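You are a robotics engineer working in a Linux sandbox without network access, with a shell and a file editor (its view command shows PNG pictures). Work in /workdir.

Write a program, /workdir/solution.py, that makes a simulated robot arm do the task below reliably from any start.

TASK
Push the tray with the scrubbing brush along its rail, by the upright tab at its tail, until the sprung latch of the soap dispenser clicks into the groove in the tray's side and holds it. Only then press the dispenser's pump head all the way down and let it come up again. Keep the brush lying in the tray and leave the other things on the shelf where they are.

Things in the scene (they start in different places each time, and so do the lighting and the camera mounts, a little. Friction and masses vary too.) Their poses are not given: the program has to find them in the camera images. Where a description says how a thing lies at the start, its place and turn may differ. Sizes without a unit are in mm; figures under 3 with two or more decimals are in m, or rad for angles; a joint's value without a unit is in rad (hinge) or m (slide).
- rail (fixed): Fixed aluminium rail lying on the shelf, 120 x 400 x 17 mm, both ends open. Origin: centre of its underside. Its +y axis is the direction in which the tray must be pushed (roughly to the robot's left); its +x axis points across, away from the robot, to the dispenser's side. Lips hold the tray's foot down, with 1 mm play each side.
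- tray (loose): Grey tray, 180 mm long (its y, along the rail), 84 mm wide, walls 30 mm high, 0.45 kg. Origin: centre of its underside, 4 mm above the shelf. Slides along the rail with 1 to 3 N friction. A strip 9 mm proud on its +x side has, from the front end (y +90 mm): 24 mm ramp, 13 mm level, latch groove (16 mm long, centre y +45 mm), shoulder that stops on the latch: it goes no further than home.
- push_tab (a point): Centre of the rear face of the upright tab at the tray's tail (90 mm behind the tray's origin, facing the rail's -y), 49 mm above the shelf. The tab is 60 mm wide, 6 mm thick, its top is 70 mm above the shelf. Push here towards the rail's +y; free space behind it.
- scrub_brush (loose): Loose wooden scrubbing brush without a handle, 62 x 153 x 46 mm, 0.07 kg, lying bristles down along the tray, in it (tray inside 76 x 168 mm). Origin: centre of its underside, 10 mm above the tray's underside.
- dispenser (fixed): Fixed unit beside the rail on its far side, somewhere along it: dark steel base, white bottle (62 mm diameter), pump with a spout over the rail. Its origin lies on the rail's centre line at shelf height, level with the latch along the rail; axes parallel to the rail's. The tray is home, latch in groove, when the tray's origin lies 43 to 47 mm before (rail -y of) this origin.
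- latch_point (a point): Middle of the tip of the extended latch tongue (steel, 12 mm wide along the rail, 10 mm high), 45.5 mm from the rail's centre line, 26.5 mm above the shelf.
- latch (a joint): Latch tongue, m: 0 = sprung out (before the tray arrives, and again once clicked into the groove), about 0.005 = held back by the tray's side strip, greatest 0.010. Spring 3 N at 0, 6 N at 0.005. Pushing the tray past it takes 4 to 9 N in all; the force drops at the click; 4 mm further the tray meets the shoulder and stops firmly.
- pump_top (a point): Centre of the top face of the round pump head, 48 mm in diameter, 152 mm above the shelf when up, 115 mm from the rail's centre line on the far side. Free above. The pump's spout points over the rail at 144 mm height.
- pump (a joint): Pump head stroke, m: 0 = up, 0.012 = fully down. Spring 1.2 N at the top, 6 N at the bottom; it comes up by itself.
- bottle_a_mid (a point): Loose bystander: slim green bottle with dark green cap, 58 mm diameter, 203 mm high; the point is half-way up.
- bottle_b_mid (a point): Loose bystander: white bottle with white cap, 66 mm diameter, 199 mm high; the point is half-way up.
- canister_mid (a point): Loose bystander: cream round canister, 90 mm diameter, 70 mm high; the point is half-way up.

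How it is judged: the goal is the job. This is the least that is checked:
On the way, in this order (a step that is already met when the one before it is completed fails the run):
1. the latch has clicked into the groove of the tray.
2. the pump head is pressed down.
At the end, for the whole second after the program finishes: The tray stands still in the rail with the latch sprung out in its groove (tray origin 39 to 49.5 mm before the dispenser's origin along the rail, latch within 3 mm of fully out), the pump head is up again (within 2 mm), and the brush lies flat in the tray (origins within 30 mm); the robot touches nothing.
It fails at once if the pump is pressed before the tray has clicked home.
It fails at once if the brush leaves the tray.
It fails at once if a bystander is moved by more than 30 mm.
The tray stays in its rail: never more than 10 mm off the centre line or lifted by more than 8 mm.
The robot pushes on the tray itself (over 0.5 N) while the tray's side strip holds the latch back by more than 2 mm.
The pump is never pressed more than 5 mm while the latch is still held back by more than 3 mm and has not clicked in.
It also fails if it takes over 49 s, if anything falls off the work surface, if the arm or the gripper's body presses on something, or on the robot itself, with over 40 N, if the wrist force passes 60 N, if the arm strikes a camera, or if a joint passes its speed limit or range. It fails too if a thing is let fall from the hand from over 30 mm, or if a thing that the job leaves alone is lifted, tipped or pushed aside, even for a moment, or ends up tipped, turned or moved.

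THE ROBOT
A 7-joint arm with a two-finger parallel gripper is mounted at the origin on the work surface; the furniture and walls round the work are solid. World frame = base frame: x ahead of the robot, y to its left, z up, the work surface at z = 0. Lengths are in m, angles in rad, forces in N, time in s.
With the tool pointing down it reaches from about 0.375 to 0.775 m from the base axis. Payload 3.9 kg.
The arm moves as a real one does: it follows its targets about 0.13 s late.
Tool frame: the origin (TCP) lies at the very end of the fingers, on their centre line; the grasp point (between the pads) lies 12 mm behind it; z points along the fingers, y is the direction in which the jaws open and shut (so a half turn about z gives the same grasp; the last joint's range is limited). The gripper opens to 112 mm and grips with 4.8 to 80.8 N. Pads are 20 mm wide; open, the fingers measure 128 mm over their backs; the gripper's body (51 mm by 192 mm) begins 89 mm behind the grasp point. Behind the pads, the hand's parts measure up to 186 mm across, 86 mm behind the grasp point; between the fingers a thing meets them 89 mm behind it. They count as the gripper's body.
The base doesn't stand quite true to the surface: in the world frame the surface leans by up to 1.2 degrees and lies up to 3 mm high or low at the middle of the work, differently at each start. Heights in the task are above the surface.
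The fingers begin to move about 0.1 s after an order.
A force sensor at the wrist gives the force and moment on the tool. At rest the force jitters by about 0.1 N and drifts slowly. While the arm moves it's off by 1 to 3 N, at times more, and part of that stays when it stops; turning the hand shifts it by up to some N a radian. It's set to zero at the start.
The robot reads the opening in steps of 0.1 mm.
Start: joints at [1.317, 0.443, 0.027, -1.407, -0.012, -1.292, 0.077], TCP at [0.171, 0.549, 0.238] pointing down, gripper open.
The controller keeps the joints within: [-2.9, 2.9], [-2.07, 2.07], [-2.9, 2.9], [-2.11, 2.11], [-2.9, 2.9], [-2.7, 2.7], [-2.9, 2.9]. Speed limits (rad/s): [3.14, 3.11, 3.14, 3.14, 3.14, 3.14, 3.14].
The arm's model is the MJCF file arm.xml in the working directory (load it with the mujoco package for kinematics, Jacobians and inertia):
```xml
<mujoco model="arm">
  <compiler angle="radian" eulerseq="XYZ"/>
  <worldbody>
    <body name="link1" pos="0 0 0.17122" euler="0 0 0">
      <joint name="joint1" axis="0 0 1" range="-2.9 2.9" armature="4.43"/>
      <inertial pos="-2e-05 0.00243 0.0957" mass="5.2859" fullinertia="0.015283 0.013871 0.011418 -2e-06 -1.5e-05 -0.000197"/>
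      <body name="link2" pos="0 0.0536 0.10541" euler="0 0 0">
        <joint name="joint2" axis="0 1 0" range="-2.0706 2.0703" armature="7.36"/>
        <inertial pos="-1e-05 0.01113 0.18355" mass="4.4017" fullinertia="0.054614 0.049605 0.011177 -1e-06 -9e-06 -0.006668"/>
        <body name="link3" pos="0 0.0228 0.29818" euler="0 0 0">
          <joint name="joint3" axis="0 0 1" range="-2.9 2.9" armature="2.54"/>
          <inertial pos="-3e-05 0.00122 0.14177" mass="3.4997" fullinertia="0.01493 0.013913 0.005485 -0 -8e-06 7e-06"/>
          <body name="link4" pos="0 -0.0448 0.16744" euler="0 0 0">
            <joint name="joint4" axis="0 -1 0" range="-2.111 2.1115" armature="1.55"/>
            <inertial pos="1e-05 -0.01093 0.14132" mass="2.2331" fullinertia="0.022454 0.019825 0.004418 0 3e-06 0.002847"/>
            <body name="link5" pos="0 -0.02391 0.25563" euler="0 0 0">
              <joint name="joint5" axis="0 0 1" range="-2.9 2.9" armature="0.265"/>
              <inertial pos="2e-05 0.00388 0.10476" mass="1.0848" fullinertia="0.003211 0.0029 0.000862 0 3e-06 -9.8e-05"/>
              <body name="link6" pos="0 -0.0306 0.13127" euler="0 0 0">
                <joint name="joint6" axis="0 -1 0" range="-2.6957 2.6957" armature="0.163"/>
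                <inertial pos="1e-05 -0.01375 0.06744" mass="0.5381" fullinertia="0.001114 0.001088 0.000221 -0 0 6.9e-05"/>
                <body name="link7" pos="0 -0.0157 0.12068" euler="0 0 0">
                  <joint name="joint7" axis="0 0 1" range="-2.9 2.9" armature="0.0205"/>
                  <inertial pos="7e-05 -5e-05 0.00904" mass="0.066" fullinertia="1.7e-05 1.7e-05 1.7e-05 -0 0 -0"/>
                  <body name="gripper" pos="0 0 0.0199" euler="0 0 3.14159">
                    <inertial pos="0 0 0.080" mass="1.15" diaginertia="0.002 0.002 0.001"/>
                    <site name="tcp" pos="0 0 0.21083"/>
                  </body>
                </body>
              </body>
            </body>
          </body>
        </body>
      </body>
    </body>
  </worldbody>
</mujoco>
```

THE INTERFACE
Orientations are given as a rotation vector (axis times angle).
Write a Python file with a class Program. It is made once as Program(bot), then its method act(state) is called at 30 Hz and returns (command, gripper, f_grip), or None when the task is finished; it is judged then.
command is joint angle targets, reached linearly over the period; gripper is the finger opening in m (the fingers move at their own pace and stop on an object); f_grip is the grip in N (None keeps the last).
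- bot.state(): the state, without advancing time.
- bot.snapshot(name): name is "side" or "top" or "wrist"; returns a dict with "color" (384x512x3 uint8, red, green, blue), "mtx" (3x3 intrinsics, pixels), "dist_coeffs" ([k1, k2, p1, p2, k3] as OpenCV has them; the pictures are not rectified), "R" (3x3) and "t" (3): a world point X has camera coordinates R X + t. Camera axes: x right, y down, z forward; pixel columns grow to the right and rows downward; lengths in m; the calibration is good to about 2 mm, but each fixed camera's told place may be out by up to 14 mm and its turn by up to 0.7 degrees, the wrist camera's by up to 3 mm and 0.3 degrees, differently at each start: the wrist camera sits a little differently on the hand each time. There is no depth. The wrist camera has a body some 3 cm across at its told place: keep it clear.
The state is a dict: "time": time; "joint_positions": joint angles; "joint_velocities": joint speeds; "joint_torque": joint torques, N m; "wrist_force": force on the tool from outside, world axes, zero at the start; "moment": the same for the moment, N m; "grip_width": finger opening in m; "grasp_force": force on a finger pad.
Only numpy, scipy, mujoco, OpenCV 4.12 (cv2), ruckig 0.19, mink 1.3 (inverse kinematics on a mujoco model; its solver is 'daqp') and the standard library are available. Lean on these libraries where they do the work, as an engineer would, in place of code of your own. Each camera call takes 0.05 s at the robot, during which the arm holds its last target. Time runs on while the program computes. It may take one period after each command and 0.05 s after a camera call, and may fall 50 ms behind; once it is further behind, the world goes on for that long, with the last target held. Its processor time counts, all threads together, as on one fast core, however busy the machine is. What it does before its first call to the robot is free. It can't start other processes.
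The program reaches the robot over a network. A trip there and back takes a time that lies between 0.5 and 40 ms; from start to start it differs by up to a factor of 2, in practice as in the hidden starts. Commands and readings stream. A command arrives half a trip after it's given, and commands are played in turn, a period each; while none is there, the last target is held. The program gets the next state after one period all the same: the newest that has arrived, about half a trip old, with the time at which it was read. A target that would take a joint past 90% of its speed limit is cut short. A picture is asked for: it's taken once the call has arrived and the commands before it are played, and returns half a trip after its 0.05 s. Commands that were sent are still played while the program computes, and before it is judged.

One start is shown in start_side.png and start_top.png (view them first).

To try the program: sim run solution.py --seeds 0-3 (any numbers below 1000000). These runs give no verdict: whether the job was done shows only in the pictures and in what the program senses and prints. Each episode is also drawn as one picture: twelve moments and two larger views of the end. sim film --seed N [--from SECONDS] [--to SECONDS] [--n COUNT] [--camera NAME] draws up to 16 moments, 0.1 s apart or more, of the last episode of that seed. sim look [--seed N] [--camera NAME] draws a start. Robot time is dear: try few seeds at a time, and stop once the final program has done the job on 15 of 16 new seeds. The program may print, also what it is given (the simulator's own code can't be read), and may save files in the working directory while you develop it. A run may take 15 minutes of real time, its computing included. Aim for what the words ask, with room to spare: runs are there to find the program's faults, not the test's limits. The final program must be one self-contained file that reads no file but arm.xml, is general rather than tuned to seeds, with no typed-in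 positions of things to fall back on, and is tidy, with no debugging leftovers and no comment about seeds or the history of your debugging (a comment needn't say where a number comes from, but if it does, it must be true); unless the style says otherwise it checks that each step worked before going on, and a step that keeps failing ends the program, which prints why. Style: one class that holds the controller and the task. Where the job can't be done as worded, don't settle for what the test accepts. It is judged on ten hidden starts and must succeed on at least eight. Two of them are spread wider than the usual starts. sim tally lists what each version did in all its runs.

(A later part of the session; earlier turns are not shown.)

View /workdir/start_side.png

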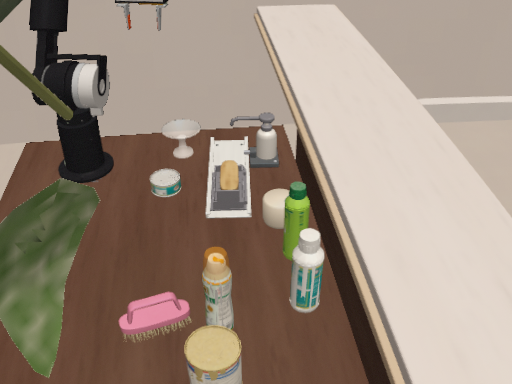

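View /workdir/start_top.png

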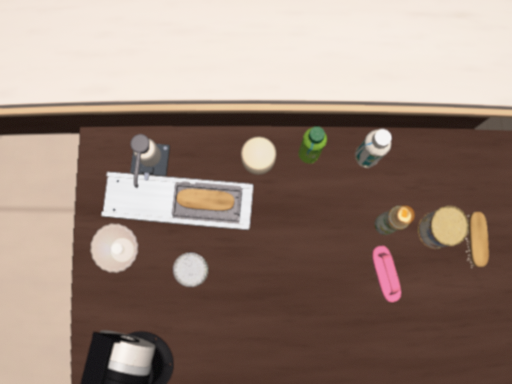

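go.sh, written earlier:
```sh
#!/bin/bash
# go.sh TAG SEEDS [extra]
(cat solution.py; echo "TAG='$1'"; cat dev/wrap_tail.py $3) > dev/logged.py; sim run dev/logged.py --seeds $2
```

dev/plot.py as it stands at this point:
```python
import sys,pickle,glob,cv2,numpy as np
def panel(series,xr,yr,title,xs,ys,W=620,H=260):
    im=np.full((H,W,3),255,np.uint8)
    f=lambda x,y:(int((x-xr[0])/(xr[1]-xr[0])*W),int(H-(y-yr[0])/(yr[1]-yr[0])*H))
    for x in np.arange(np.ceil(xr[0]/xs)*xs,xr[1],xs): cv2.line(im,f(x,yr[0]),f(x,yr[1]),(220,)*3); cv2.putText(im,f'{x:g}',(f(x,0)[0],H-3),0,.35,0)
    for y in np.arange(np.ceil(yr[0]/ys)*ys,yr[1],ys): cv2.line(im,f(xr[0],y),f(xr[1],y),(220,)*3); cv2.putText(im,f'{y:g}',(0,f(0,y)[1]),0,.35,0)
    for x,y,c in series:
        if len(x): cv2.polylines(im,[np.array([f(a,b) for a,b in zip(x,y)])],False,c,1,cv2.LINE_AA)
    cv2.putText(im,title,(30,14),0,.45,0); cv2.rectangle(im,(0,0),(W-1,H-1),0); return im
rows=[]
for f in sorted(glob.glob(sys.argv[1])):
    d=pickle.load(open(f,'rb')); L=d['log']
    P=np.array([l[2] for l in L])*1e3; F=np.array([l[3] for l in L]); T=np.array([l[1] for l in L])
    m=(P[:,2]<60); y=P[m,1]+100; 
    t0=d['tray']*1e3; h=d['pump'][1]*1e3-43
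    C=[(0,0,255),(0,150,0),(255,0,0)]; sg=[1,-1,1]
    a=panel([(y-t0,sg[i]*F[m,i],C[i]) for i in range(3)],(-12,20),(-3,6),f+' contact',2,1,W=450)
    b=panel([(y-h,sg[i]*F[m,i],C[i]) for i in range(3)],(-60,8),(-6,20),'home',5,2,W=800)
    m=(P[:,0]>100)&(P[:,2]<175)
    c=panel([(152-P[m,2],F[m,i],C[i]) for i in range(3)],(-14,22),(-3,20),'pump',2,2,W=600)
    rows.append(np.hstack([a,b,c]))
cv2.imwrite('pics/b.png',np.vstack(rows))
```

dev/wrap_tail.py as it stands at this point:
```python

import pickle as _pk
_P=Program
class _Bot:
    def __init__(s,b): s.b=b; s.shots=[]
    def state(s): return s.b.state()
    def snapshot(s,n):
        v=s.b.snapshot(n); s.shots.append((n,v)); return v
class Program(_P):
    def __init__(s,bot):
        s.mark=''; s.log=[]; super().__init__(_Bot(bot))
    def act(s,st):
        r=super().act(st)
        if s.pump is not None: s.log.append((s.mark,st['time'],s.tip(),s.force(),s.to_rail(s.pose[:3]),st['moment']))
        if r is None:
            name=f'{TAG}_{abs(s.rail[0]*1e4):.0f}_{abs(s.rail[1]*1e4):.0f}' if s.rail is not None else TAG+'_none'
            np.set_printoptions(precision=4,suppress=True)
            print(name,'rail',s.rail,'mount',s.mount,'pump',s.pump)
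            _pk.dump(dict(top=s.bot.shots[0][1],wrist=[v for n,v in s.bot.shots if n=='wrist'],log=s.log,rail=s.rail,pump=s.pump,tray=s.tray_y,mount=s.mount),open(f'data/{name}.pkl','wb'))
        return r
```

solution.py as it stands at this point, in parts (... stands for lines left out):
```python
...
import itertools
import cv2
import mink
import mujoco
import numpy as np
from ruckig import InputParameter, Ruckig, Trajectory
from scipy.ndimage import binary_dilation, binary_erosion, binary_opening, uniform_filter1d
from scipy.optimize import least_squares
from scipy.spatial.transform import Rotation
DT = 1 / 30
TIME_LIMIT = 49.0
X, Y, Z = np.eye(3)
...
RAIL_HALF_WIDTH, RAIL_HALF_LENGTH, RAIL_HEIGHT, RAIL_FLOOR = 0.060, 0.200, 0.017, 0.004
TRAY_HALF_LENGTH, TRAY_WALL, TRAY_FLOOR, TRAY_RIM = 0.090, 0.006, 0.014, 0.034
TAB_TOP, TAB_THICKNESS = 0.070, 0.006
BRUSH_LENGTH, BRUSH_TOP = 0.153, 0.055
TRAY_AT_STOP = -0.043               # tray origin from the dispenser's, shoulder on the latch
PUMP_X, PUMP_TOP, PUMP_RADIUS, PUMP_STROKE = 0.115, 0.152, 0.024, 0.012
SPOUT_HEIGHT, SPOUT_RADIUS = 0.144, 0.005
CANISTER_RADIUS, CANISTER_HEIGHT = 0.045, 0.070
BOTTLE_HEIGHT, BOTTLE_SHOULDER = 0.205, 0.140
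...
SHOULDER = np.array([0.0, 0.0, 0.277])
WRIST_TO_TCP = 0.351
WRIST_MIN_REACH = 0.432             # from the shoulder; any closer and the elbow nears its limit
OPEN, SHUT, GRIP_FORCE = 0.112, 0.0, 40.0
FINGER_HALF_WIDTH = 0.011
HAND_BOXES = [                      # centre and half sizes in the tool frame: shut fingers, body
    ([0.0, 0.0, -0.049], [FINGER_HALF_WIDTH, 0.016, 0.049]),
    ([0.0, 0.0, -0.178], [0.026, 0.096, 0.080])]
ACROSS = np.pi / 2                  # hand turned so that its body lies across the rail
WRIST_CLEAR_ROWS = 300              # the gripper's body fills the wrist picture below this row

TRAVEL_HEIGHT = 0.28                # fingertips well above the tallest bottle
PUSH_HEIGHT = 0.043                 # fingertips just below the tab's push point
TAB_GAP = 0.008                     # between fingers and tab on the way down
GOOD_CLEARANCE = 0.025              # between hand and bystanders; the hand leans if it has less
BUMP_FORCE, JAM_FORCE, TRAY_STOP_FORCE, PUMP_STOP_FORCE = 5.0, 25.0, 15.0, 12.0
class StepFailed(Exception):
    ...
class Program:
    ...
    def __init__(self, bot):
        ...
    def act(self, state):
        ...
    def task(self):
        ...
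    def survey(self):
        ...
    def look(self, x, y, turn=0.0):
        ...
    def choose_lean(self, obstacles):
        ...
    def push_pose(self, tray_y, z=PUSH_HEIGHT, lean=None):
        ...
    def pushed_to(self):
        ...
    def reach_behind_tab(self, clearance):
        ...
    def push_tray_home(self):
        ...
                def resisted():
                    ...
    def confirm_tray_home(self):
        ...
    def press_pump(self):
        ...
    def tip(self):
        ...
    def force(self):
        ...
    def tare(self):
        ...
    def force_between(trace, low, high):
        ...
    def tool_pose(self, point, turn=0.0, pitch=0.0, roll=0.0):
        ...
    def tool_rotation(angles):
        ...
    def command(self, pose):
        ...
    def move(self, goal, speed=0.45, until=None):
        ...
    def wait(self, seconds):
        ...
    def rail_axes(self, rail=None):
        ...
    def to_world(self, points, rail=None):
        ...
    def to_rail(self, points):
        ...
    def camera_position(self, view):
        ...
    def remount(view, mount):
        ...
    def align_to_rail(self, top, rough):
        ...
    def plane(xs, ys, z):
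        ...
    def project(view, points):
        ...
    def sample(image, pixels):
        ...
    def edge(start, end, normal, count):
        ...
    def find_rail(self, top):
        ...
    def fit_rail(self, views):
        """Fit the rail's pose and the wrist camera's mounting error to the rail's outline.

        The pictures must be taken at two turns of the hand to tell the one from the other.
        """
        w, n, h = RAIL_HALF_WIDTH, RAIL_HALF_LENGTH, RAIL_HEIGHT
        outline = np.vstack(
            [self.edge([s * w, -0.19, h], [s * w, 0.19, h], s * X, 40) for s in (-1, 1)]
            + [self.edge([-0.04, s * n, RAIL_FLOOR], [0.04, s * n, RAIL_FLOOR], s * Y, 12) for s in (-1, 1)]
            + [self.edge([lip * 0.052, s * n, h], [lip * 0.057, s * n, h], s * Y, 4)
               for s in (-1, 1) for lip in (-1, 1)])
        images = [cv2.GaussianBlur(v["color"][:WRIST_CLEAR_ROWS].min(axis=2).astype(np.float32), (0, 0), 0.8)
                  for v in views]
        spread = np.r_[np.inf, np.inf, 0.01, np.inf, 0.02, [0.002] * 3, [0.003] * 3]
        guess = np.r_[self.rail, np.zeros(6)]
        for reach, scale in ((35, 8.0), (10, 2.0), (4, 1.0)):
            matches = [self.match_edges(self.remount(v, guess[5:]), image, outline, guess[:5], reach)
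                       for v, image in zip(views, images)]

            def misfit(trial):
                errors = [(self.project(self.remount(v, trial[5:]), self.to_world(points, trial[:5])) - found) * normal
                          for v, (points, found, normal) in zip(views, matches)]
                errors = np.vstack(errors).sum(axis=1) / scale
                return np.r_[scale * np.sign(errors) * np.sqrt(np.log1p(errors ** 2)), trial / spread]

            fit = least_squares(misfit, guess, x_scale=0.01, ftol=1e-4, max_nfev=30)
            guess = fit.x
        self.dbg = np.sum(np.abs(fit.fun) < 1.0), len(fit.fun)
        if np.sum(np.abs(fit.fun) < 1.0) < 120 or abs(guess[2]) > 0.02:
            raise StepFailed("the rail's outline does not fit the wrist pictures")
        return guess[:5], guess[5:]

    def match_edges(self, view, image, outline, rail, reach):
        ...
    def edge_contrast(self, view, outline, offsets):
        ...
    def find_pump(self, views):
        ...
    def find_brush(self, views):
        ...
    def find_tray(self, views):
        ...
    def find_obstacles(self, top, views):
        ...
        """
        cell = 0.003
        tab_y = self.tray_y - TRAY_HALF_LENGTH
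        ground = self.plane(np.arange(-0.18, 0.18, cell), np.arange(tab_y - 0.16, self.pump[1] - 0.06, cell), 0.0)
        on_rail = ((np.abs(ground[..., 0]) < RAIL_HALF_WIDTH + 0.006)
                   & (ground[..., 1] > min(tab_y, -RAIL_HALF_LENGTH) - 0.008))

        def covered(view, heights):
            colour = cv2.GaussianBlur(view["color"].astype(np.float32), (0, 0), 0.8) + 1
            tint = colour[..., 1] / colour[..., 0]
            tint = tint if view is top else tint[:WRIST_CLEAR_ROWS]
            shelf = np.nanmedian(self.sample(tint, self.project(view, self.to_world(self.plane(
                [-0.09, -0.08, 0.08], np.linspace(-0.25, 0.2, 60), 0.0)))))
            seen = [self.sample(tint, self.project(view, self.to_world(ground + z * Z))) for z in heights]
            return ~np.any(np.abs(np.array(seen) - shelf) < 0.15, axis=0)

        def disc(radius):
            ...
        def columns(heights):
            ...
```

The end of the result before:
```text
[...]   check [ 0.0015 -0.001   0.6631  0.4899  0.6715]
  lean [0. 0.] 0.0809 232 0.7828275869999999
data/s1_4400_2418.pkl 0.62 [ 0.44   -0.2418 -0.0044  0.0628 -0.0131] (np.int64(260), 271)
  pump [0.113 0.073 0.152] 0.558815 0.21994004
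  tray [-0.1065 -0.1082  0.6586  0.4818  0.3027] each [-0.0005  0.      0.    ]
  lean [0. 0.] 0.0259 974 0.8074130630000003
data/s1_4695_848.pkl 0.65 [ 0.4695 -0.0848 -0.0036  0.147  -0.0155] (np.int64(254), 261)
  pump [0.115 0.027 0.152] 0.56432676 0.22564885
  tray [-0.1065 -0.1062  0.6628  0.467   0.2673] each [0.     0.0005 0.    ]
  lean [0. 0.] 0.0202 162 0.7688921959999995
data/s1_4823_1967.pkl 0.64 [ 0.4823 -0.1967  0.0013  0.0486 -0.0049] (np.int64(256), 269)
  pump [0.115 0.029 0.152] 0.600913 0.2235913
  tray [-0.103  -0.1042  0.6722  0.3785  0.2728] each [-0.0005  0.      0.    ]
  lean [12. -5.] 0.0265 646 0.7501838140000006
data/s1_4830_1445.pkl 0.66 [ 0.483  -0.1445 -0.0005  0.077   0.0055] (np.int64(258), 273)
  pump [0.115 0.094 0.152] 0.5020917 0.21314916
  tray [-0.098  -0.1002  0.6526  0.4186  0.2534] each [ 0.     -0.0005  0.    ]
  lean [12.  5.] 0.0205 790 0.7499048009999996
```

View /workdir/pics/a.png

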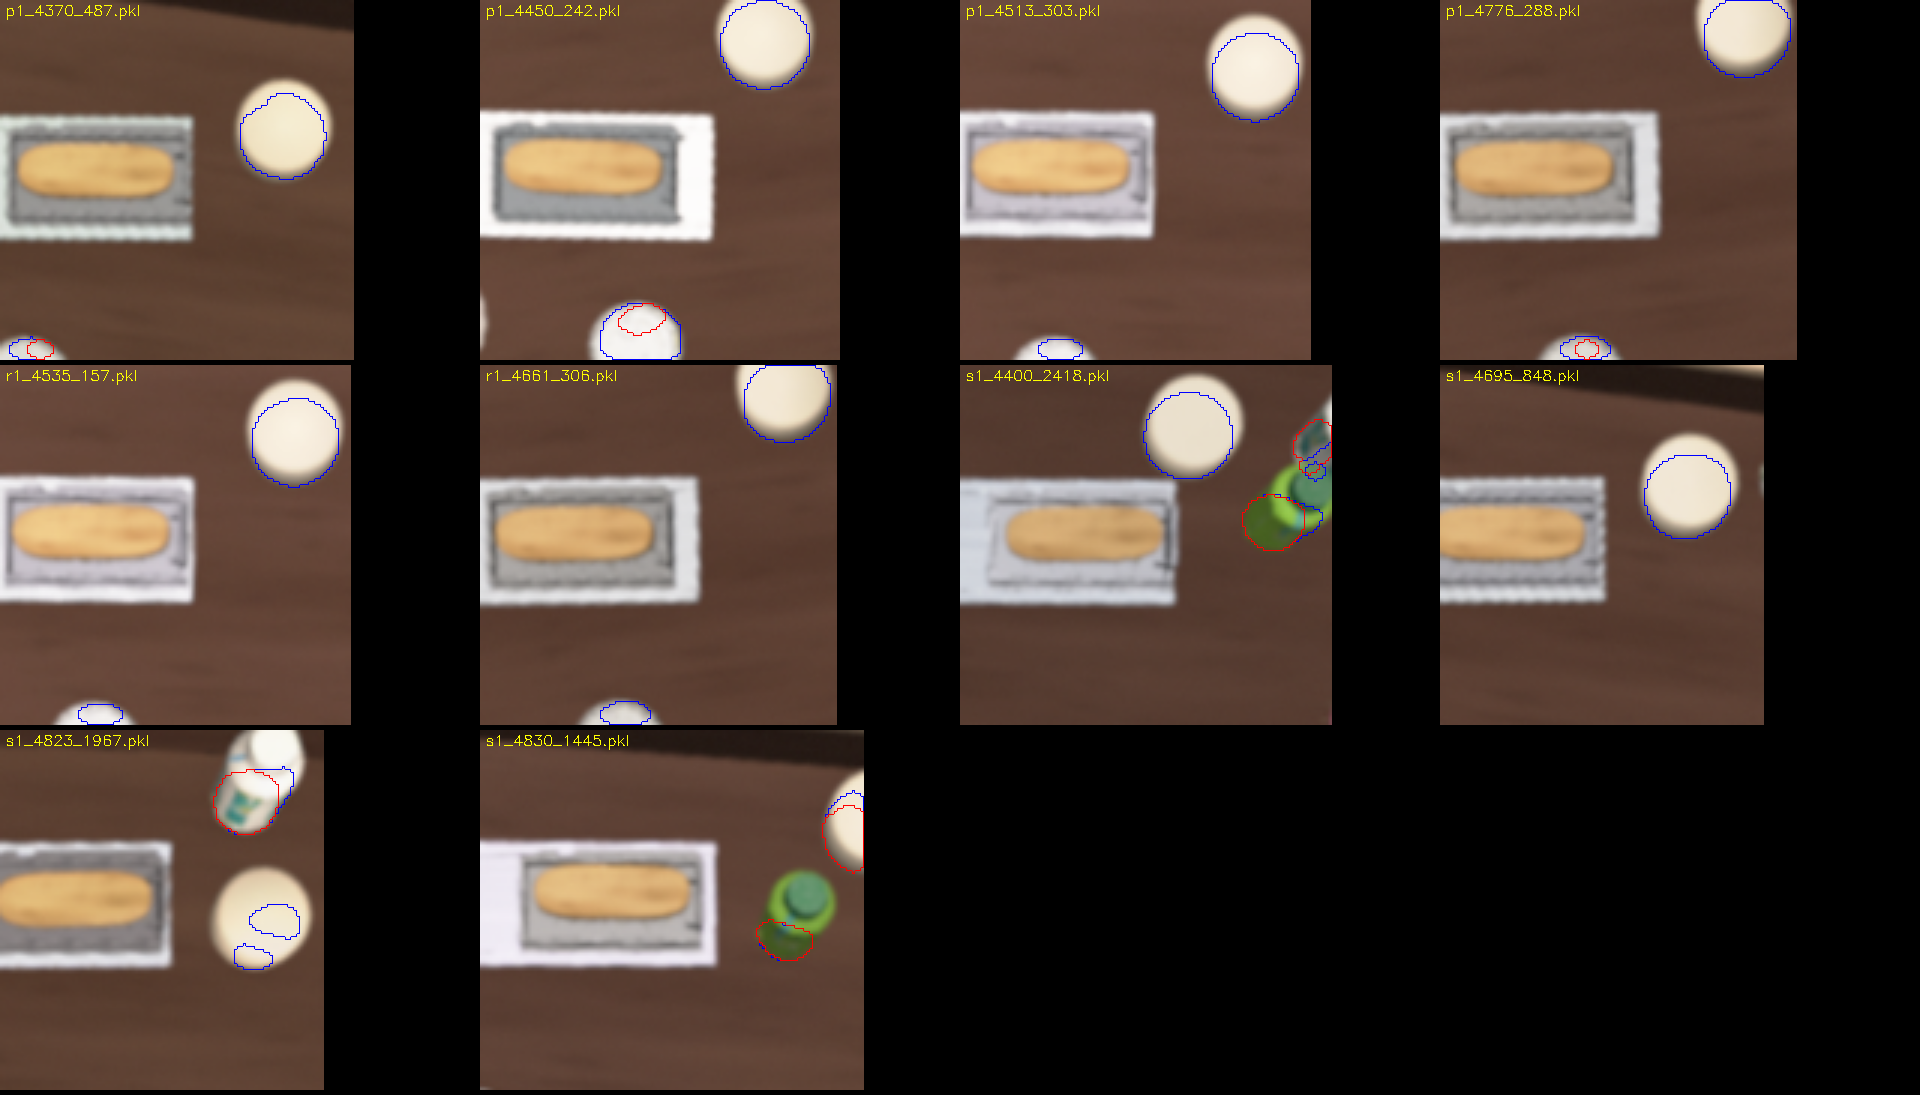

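```bash
cd /workdir; python - <<'E'
s=open('solution.py').read()
a=s.index('        def covered(view'); b=s.index('        def disc(')
s=s[:a]+'''        beside_rail = self.plane([-0.09, -0.08, 0.08], np.linspace(-0.25, 0.2, 60), 0.0)

        def covered(view, heights):
            picture = view["color"] if view is top else view["color"][:WRIST_FINGER_ROW]
            red, green, _ = cv2.split(cv2.GaussianBlur(picture.astype(np.float32), (0, 0), 0.8) + 1)
            shade = np.dstack([green / red, np.log(green)])
            shelf = np.nanmedian(self.sample(shade, self.project(view, self.to_world(beside_rail))), axis=(0, 1))
            seen = np.array([self.sample(shade, self.project(view, self.to_world(ground + z * Z))) for z in heights])
            bare = (np.abs(seen[..., 0] - shelf[0]) < 0.15) & (seen[..., 1] < shelf[1] + 0.5)
            return ~bare.any(axis=0)

'''+s[b:]
s=s.replace("0.008))\n\n        beside_rail","0.008))\n        beside_rail")
s=s.replace("WRIST_CLEAR_ROWS = 300              # the gripper's body fills the wrist picture below this row","WRIST_FINGER_ROW = 215              # the fingers show in the wrist picture below this row,\nWRIST_BODY_ROW = 300                # and the gripper's body fills it below this one")
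s=s.replace("WRIST_CLEAR_ROWS","WRIST_BODY_ROW")
open('solution.py','w').write(s)
E
python dev/off.py 'data/p1_*' 'data/s1_*' | grep -E "lean|data"
cat > dev/tops.py <<'E'
import sys,pickle;sys.path.insert(0,'.')
from solution import *
class B:
    def state(s): return {'joint_positions':[1.317, 0.443, 0.027, -1.407, -0.012, -1.292, 0.077]}
v=dict(pickle.load(open('data/p0_0.pkl','rb'))['top']);p=Program(B());ims=[];sc=[]
for f in open('data/looks.txt').read().split():
    a=cv2.imread(f); v['color']=a[...,::-1]; p.rail=p.find_rail(v); sc.append(p.dbg)
    cv2.polylines(a,[p.project(v,p.to_world([[-.06,-.2,.017],[.06,-.2,.017],[.06,.2,.017],[-.06,.2,.017]])).round().astype(int)],True,(0,0,255)); ims.append(a[130:270,60:340])
print(np.sort(sc).round(2))
cv2.imwrite('pics/b.png',np.vstack([np.hstack(ims[i:i+6]) for i in range(0,48,6)]))
E
python dev/tops.py
```

View /workdir/pics/a.png

View /workdir/pics/b.png

```text
data/p1_4370_487.pkl 0.6 [ 0.4486 -0.063   0.0009  0.1369  0.0072] (np.int64(245), 257)
  lean [0. 0.] 0.0329 336 0.7895906669999999
data/p1_4450_242.pkl 0.6 [ 0.4365 -0.0237  0.0062 -0.1424  0.0187] (np.int64(257), 261)
  lean [0. 0.] 0.03 510 0.7774392670000001
data/p1_4513_303.pkl 0.64 [ 0.4535 -0.0159 -0.0008  0.0259  0.0124] (np.int64(235), 241)
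  lean [0. 0.] 0.07 228 0.7530070090000001
data/p1_4776_288.pkl 0.57 [ 0.4661 -0.0308  0.0023 -0.121   0.0186] (np.int64(260), 265)
  lean [0. 0.] 0.066 338 0.7675348729999998
data/s1_4400_2418.pkl 0.62 [ 0.44   -0.2418 -0.0044  0.0628 -0.0131] (np.int64(260), 271)
  lean [0. 0.] 0.0259 990 0.7740924480000002
data/s1_4695_848.pkl 0.65 [ 0.4695 -0.0848 -0.0036  0.147  -0.0155] (np.int64(254), 261)
  lean [0. 0.] 0.0202 162 0.7329728900000001
data/s1_4823_1967.pkl 0.64 [ 0.4823 -0.1967  0.0013  0.0486 -0.0049] (np.int64(256), 269)
  lean [12. -5.] 0.0235 878 0.7591564330000002
data/s1_4830_1445.pkl 0.66 [ 0.483  -0.1445 -0.0005  0.077   0.0055] (np.int64(258), 273)
  lean [12.  5.] 0.0205 872 0.8221112860000002
[0.51 0.52 0.52 0.53 0.53 0.54 0.54 0.54 0.54 0.54 0.54 0.54 0.55 0.55
 0.56 0.56 0.56 0.56 0.57 0.57 0.57 0.57 0.58 0.58 0.58 0.58 0.59 0.59
 0.59 0.59 0.6  0.6  0.62 0.62 0.62 0.62 0.62 0.63 0.63 0.63 0.64 0.64
 0.64 0.66 0.67 0.67 0.69 0.69]
```

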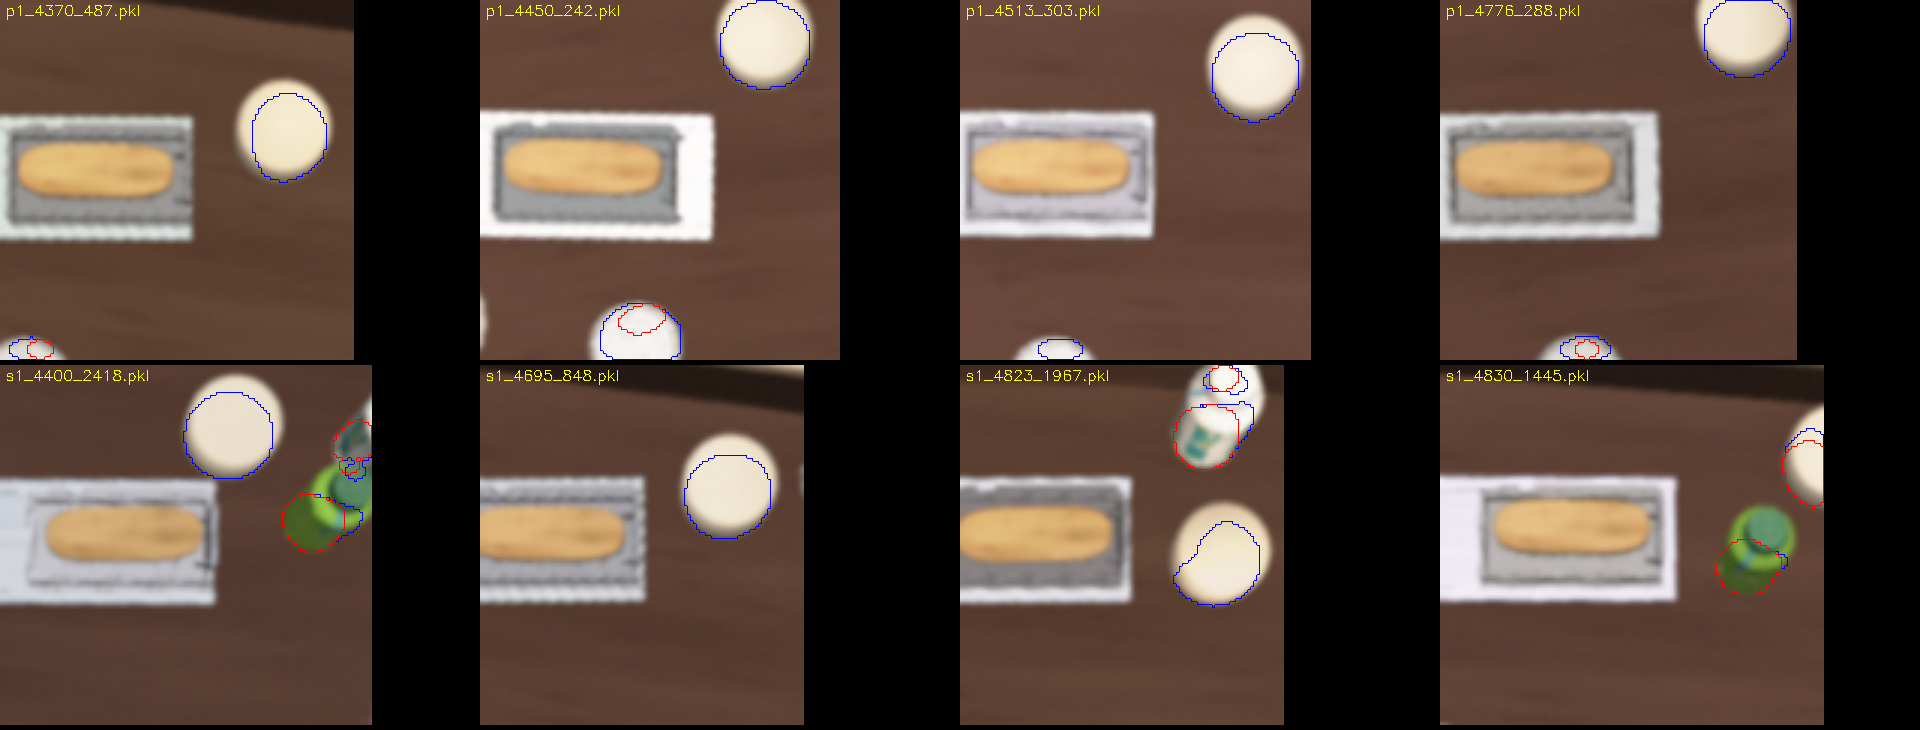

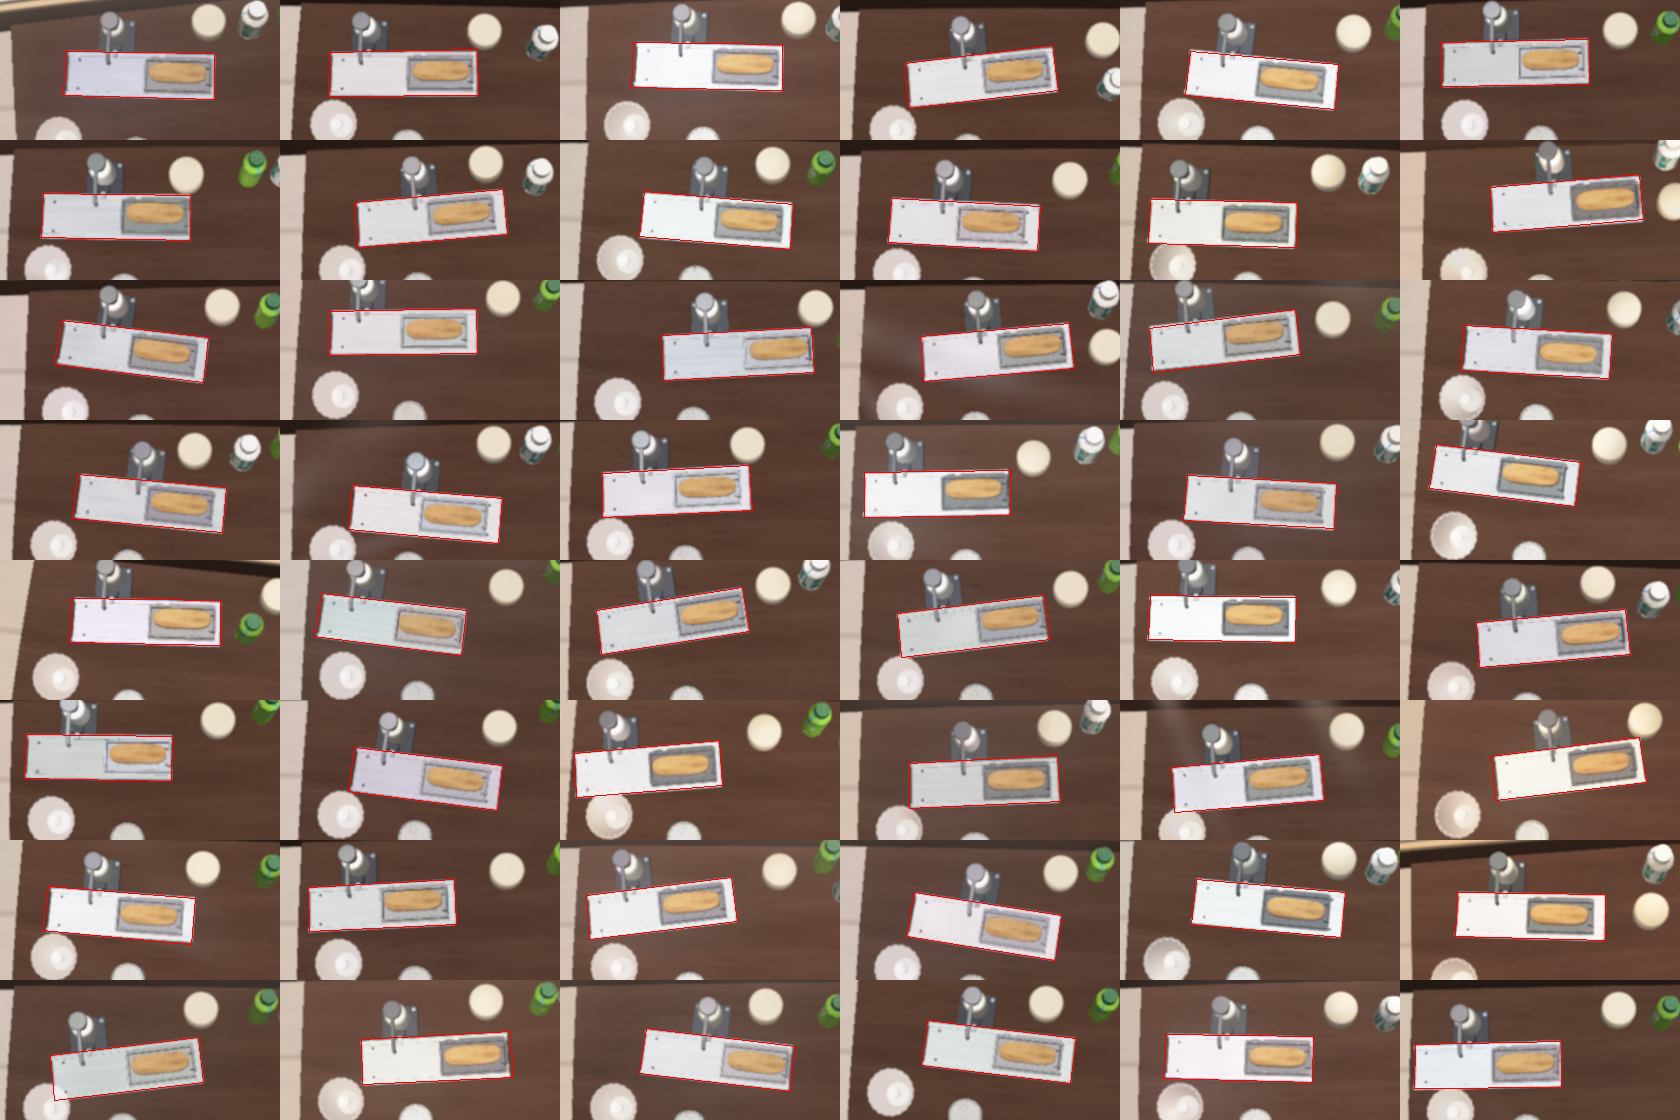

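```bash
cd /workdir; sed -i 's/shelf\[0\]) < 0.15) & (seen\[..., 1\] < shelf\[1\] + 0.5)/shelf[0]) < 0.09) \& (seen[..., 1] < shelf[1] + 0.35)/' solution.py; python dev/off.py 'data/p1_*' 'data/s1_*' | grep -E "lean"
python - <<'E'
s=open('dev/wrap_tail.py').read()
s=s.replace("print(name,'rail',s.rail,'mount',s.mount,'pump',s.pump)","print(name,'rail',s.rail,'pump',s.pump,'lean',np.degrees(s.lean),{k:round(float(v),4) for k,v in s.dbg.items()} if isinstance(s.dbg,dict) else '')")
s=s.replace("log=s.log,","log=s.log,lean=s.lean,top2=s.bot.b.snapshot('top'),side2=s.bot.b.snapshot('side'),side=s.side,")
s=s.replace("super().__init__(_Bot(bot))","super().__init__(_Bot(bot)); s.side=bot.snapshot('side')")
open('dev/wrap_tail.py','w').write(s)
s=open('dev/plot.py').read()
s=s.replace("y=P[m,1]+100; ","y=P[m,1]+101+27*np.tan(d['lean'][0])")
open('dev/plot.py','w').write(s)
E
cat > dev/diff.py <<'E'
import sys,pickle,glob,cv2,numpy as np
r=[]
for f in sorted(glob.glob(sys.argv[1])):
    d=pickle.load(open(f,'rb'))
    g=lambda a,b:np.clip(np.abs(d[a]['color'].astype(int)-d[b]['color'])*3,0,255).astype(np.uint8)
    r.append(np.vstack([g('top','top2')[90:340],g('side','side2')[60:],d['wrist'][-1]['color'][:260]]))
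while len(r)%4: r.append(r[0]*0)
cv2.imwrite('pics/c.png',np.vstack([np.hstack(r[i:i+4]) for i in range(0,len(r),4)])[...,::-1])
E
for s in 111 124 114 147; do dev/go.sh r2 $s; done; python dev/plot.py 'data/r2_*'; python dev/diff.py 'data/r2_*'
```

View /workdir/pics/a.png

View /workdir/pics/b.png

View /workdir/pics/c.png

```text
  lean [0. 0.] 0.022 396 0.7987803459999998
  lean [0. 0.] 0.03 540 0.8338039719999999
  lean [0. 0.] 0.07 238 0.796786805
  lean [0. 0.] 0.063 378 0.8243970290000004
  lean [0. 0.] 0.0259 1030 0.8256328169999998
  lean [0. 0.] 0.0191 164 0.7442212689999996
  lean [  0. -15.] 0.0189 972 0.7754230469999994
  lean [12.  5.] 0.0199 906 0.8197879500000003
seed 111: stopped at 25.77 s: the program stopped with an error, or used up its computing time (25.77 s, 0.59 s of it while the program computed)
  peaks (forces smoothed over 0.04 s; joint_speed as a share of its limit): {'wrist_N': 15.84, 'joint_speed': 0.59}
  printed:
    Traceback (most recent call last):
      File "/workdir/dev/logged.py", line 532, in act
        r=super().act(st)
      File "/workdir/dev/logged.py", line 88, in act
        target = next(self.steps, None)
      File "/workdir/dev/logged.py", line 101, in task
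        yield from self.confirm_tray_home()
      File "/workdir/dev/logged.py", line 204, in confirm_tray_home
        self.dbg["seen"] = off
        ~~~~~~~~^^^^^^^^
    TypeError: 'tuple' object does not support item assignment
seed 111 drawn, picture: /workdir/pics/film_19_111.png
1 run
seed 124: stopped at 27.10 s: the program stopped with an error, or used up its computing time (27.1 s, 0.65 s of it while the program computed)
  peaks (forces smoothed over 0.04 s; joint_speed as a share of its limit): {'wrist_N': 15.68, 'joint_speed': 0.51}
  printed:
    Traceback (most recent call last):
      File "/workdir/dev/logged.py", line 532, in act
        r=super().act(st)
      File "/workdir/dev/logged.py", line 88, in act
        target = next(self.steps, None)
      File "/workdir/dev/logged.py", line 101, in task
        yield from self.confirm_tray_home()
      File "/workdir/dev/logged.py", line 204, in confirm_tray_home
        self.dbg["seen"] = off
        ~~~~~~~~^^^^^^^^
    TypeError: 'tuple' object does not support item assignment
seed 124 drawn, picture: /workdir/pics/film_20_124.png
1 run
seed 114: stopped at 26.28 s: the program stopped with an error, or used up its computing time (26.28 s, 0.66 s of it while the program computed)
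  peaks (forces smoothed over 0.04 s; joint_speed as a share of its limit): {'wrist_N': 16.35, 'joint_speed': 0.51}
  printed:
    Traceback (most recent call last):
      File "/workdir/dev/logged.py", line 532, in act
        r=super().act(st)
      File "/workdir/dev/logged.py", line 88, in act
        target = next(self.steps, None)
      File "/workdir/dev/logged.py", line 101, in task
        yield from self.confirm_tray_home()
      File "/workdir/dev/logged.py", line 204, in confirm_tray_home
        self.dbg["seen"] = off
        ~~~~~~~~^^^^^^^^
    TypeError: 'tuple' object does not support item assignment
seed 114 drawn, picture: /workdir/pics/film_21_114.png
1 run
seed 147: stopped at 25.01 s: the program stopped with an error, or used up its computing time (25.01 s, 0.65 s of it while the program computed)
  peaks (forces smoothed over 0.04 s; joint_speed as a share of its limit): {'wrist_N': 16.1, 'joint_speed': 0.54}
  printed:
    Traceback (most recent call last):
      File "/workdir/dev/logged.py", line 532, in act
        r=super().act(st)
      File "/workdir/dev/logged.py", line 88, in act
        target = next(self.steps, None)
      File "/workdir/dev/logged.py", line 101, in task
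        yield from self.confirm_tray_home()
      File "/workdir/dev/logged.py", line 204, in confirm_tray_home
        self.dbg["seen"] = off
        ~~~~~~~~^^^^^^^^
    TypeError: 'tuple' object does not support item assignment
seed 147 drawn, picture: /workdir/pics/film_22_147.png
1 run
Traceback (most recent call last):
  File "/workdir/dev/plot.py", line 22, in <module>
    cv2.imwrite('pics/b.png',np.vstack(rows))
                             ~~~~~~~~~^^^^^^
ValueError: need at least one array to concatenate
Traceback (most recent call last):
  File "/workdir/dev/diff.py", line 8, in <module>
    cv2.imwrite('pics/c.png',np.vstack([np.hstack(r[i:i+4]) for i in range(0,len(r),4)])[...,::-1])
                             ~~~~~~~~~^^^^^^^^^^^^^^^^^^^^^^^^^^^^^^^^^^^^^^^^^^^^^^^^^^
ValueError: need at least one array to concatenate
```

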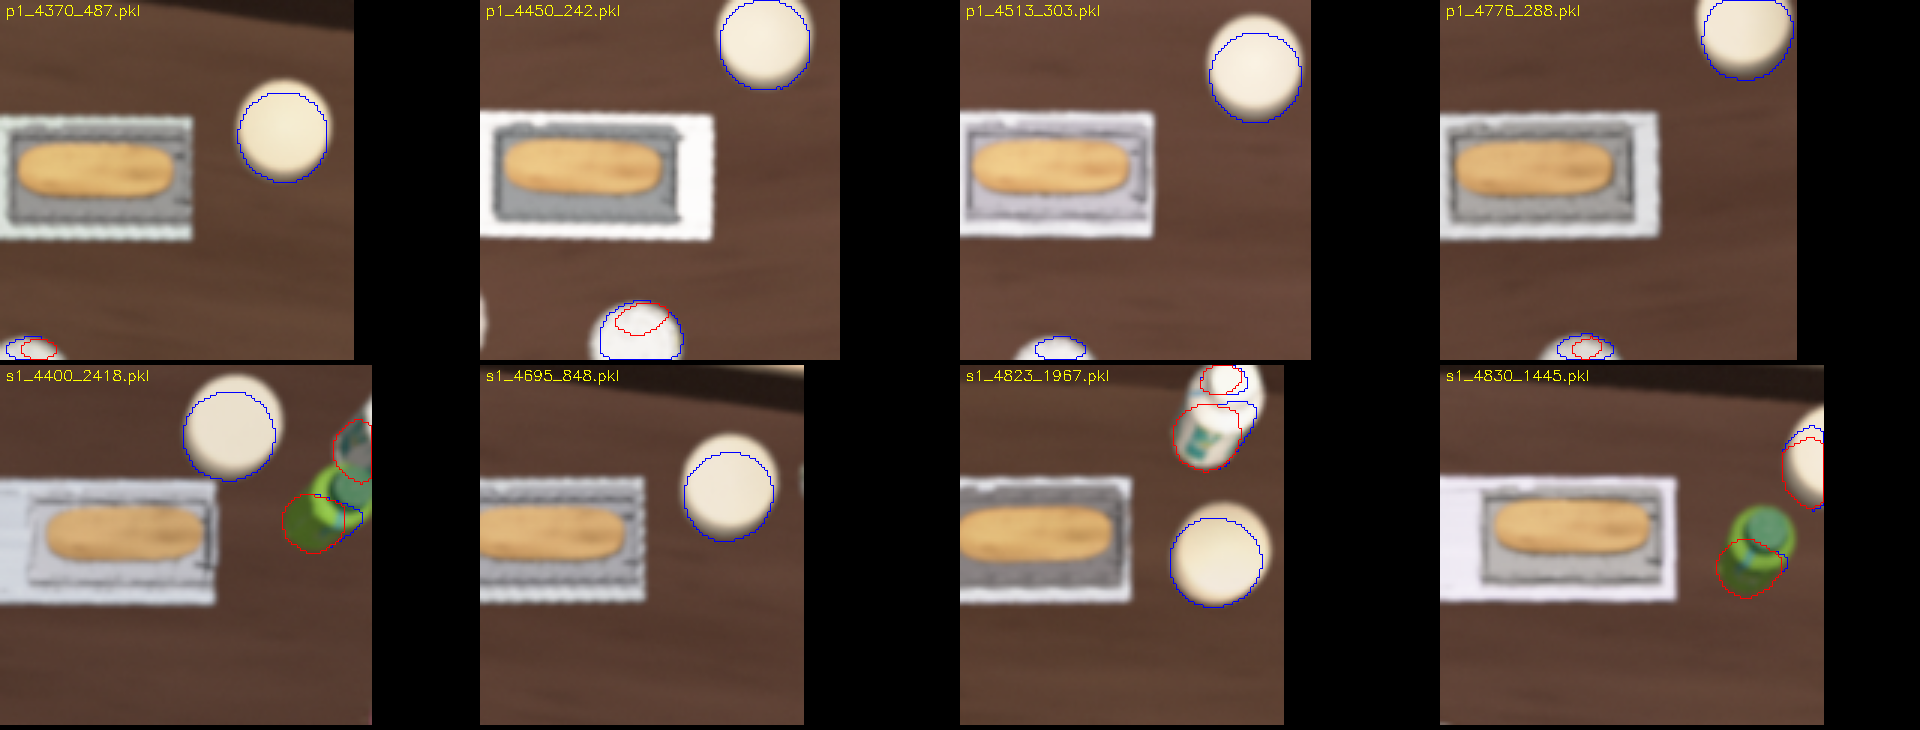

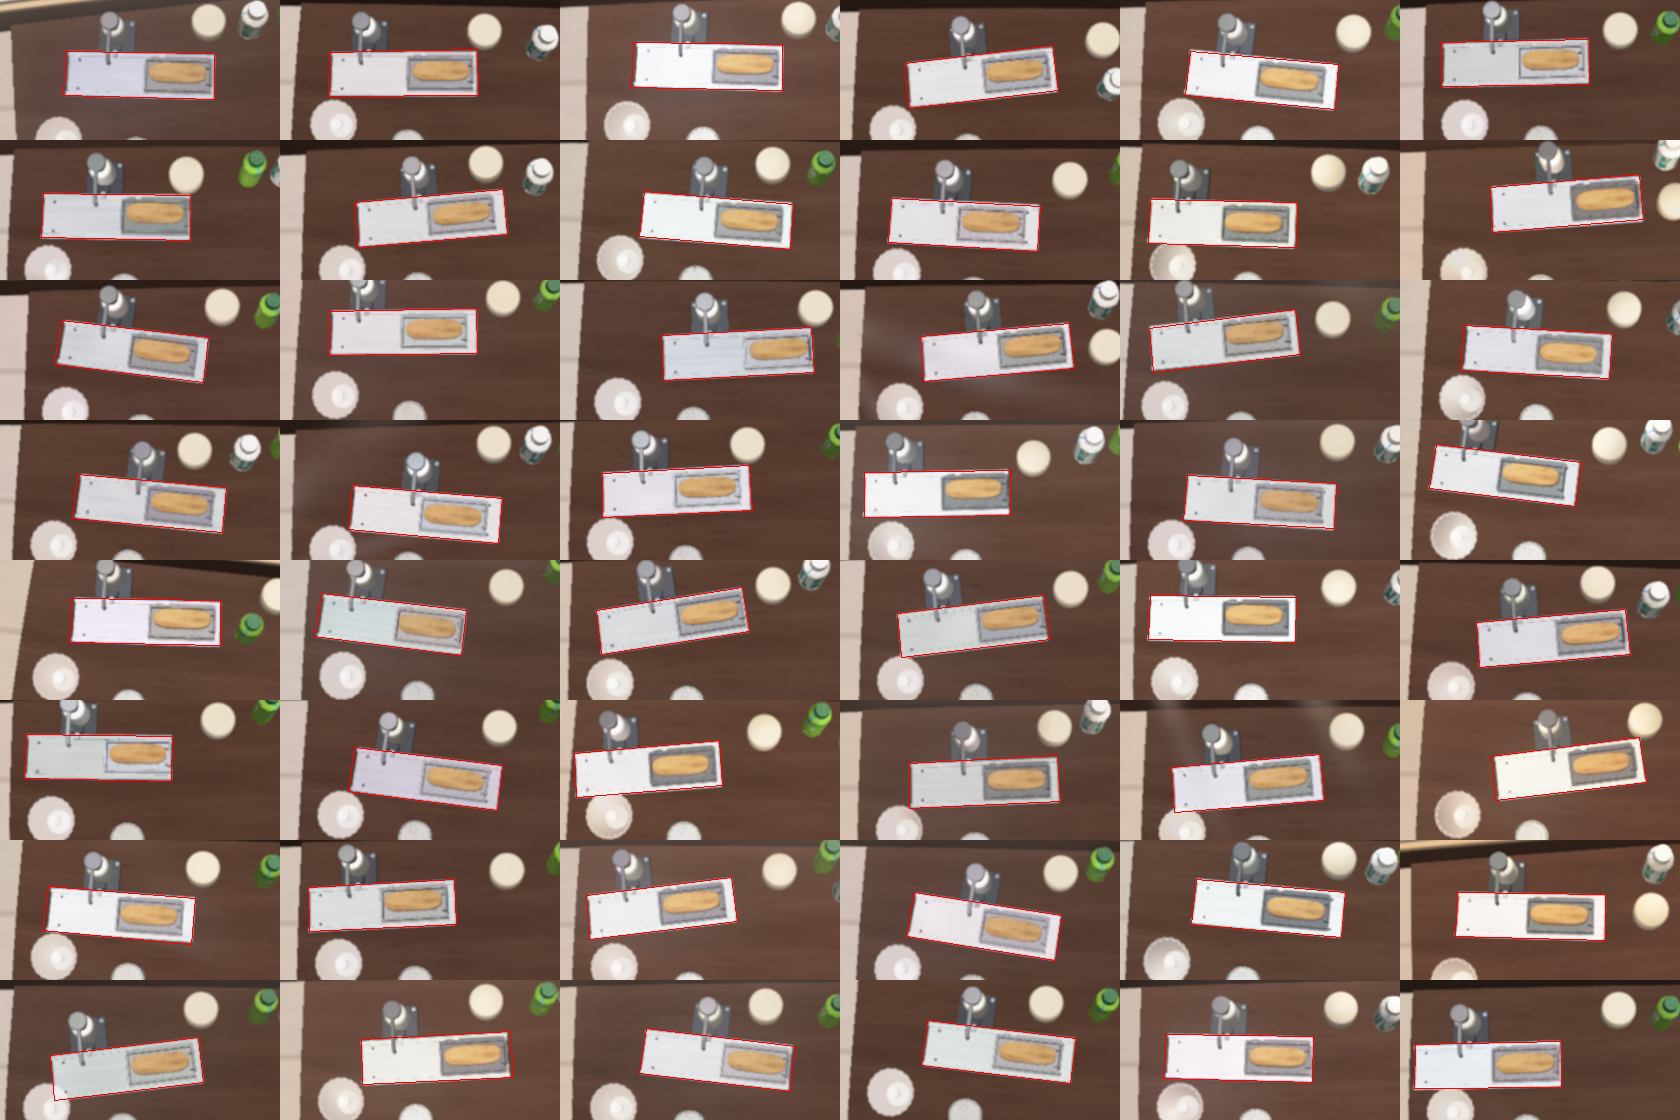

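```text
The path /workdir/pics/c.png does not exist. Please provide a valid path.
```

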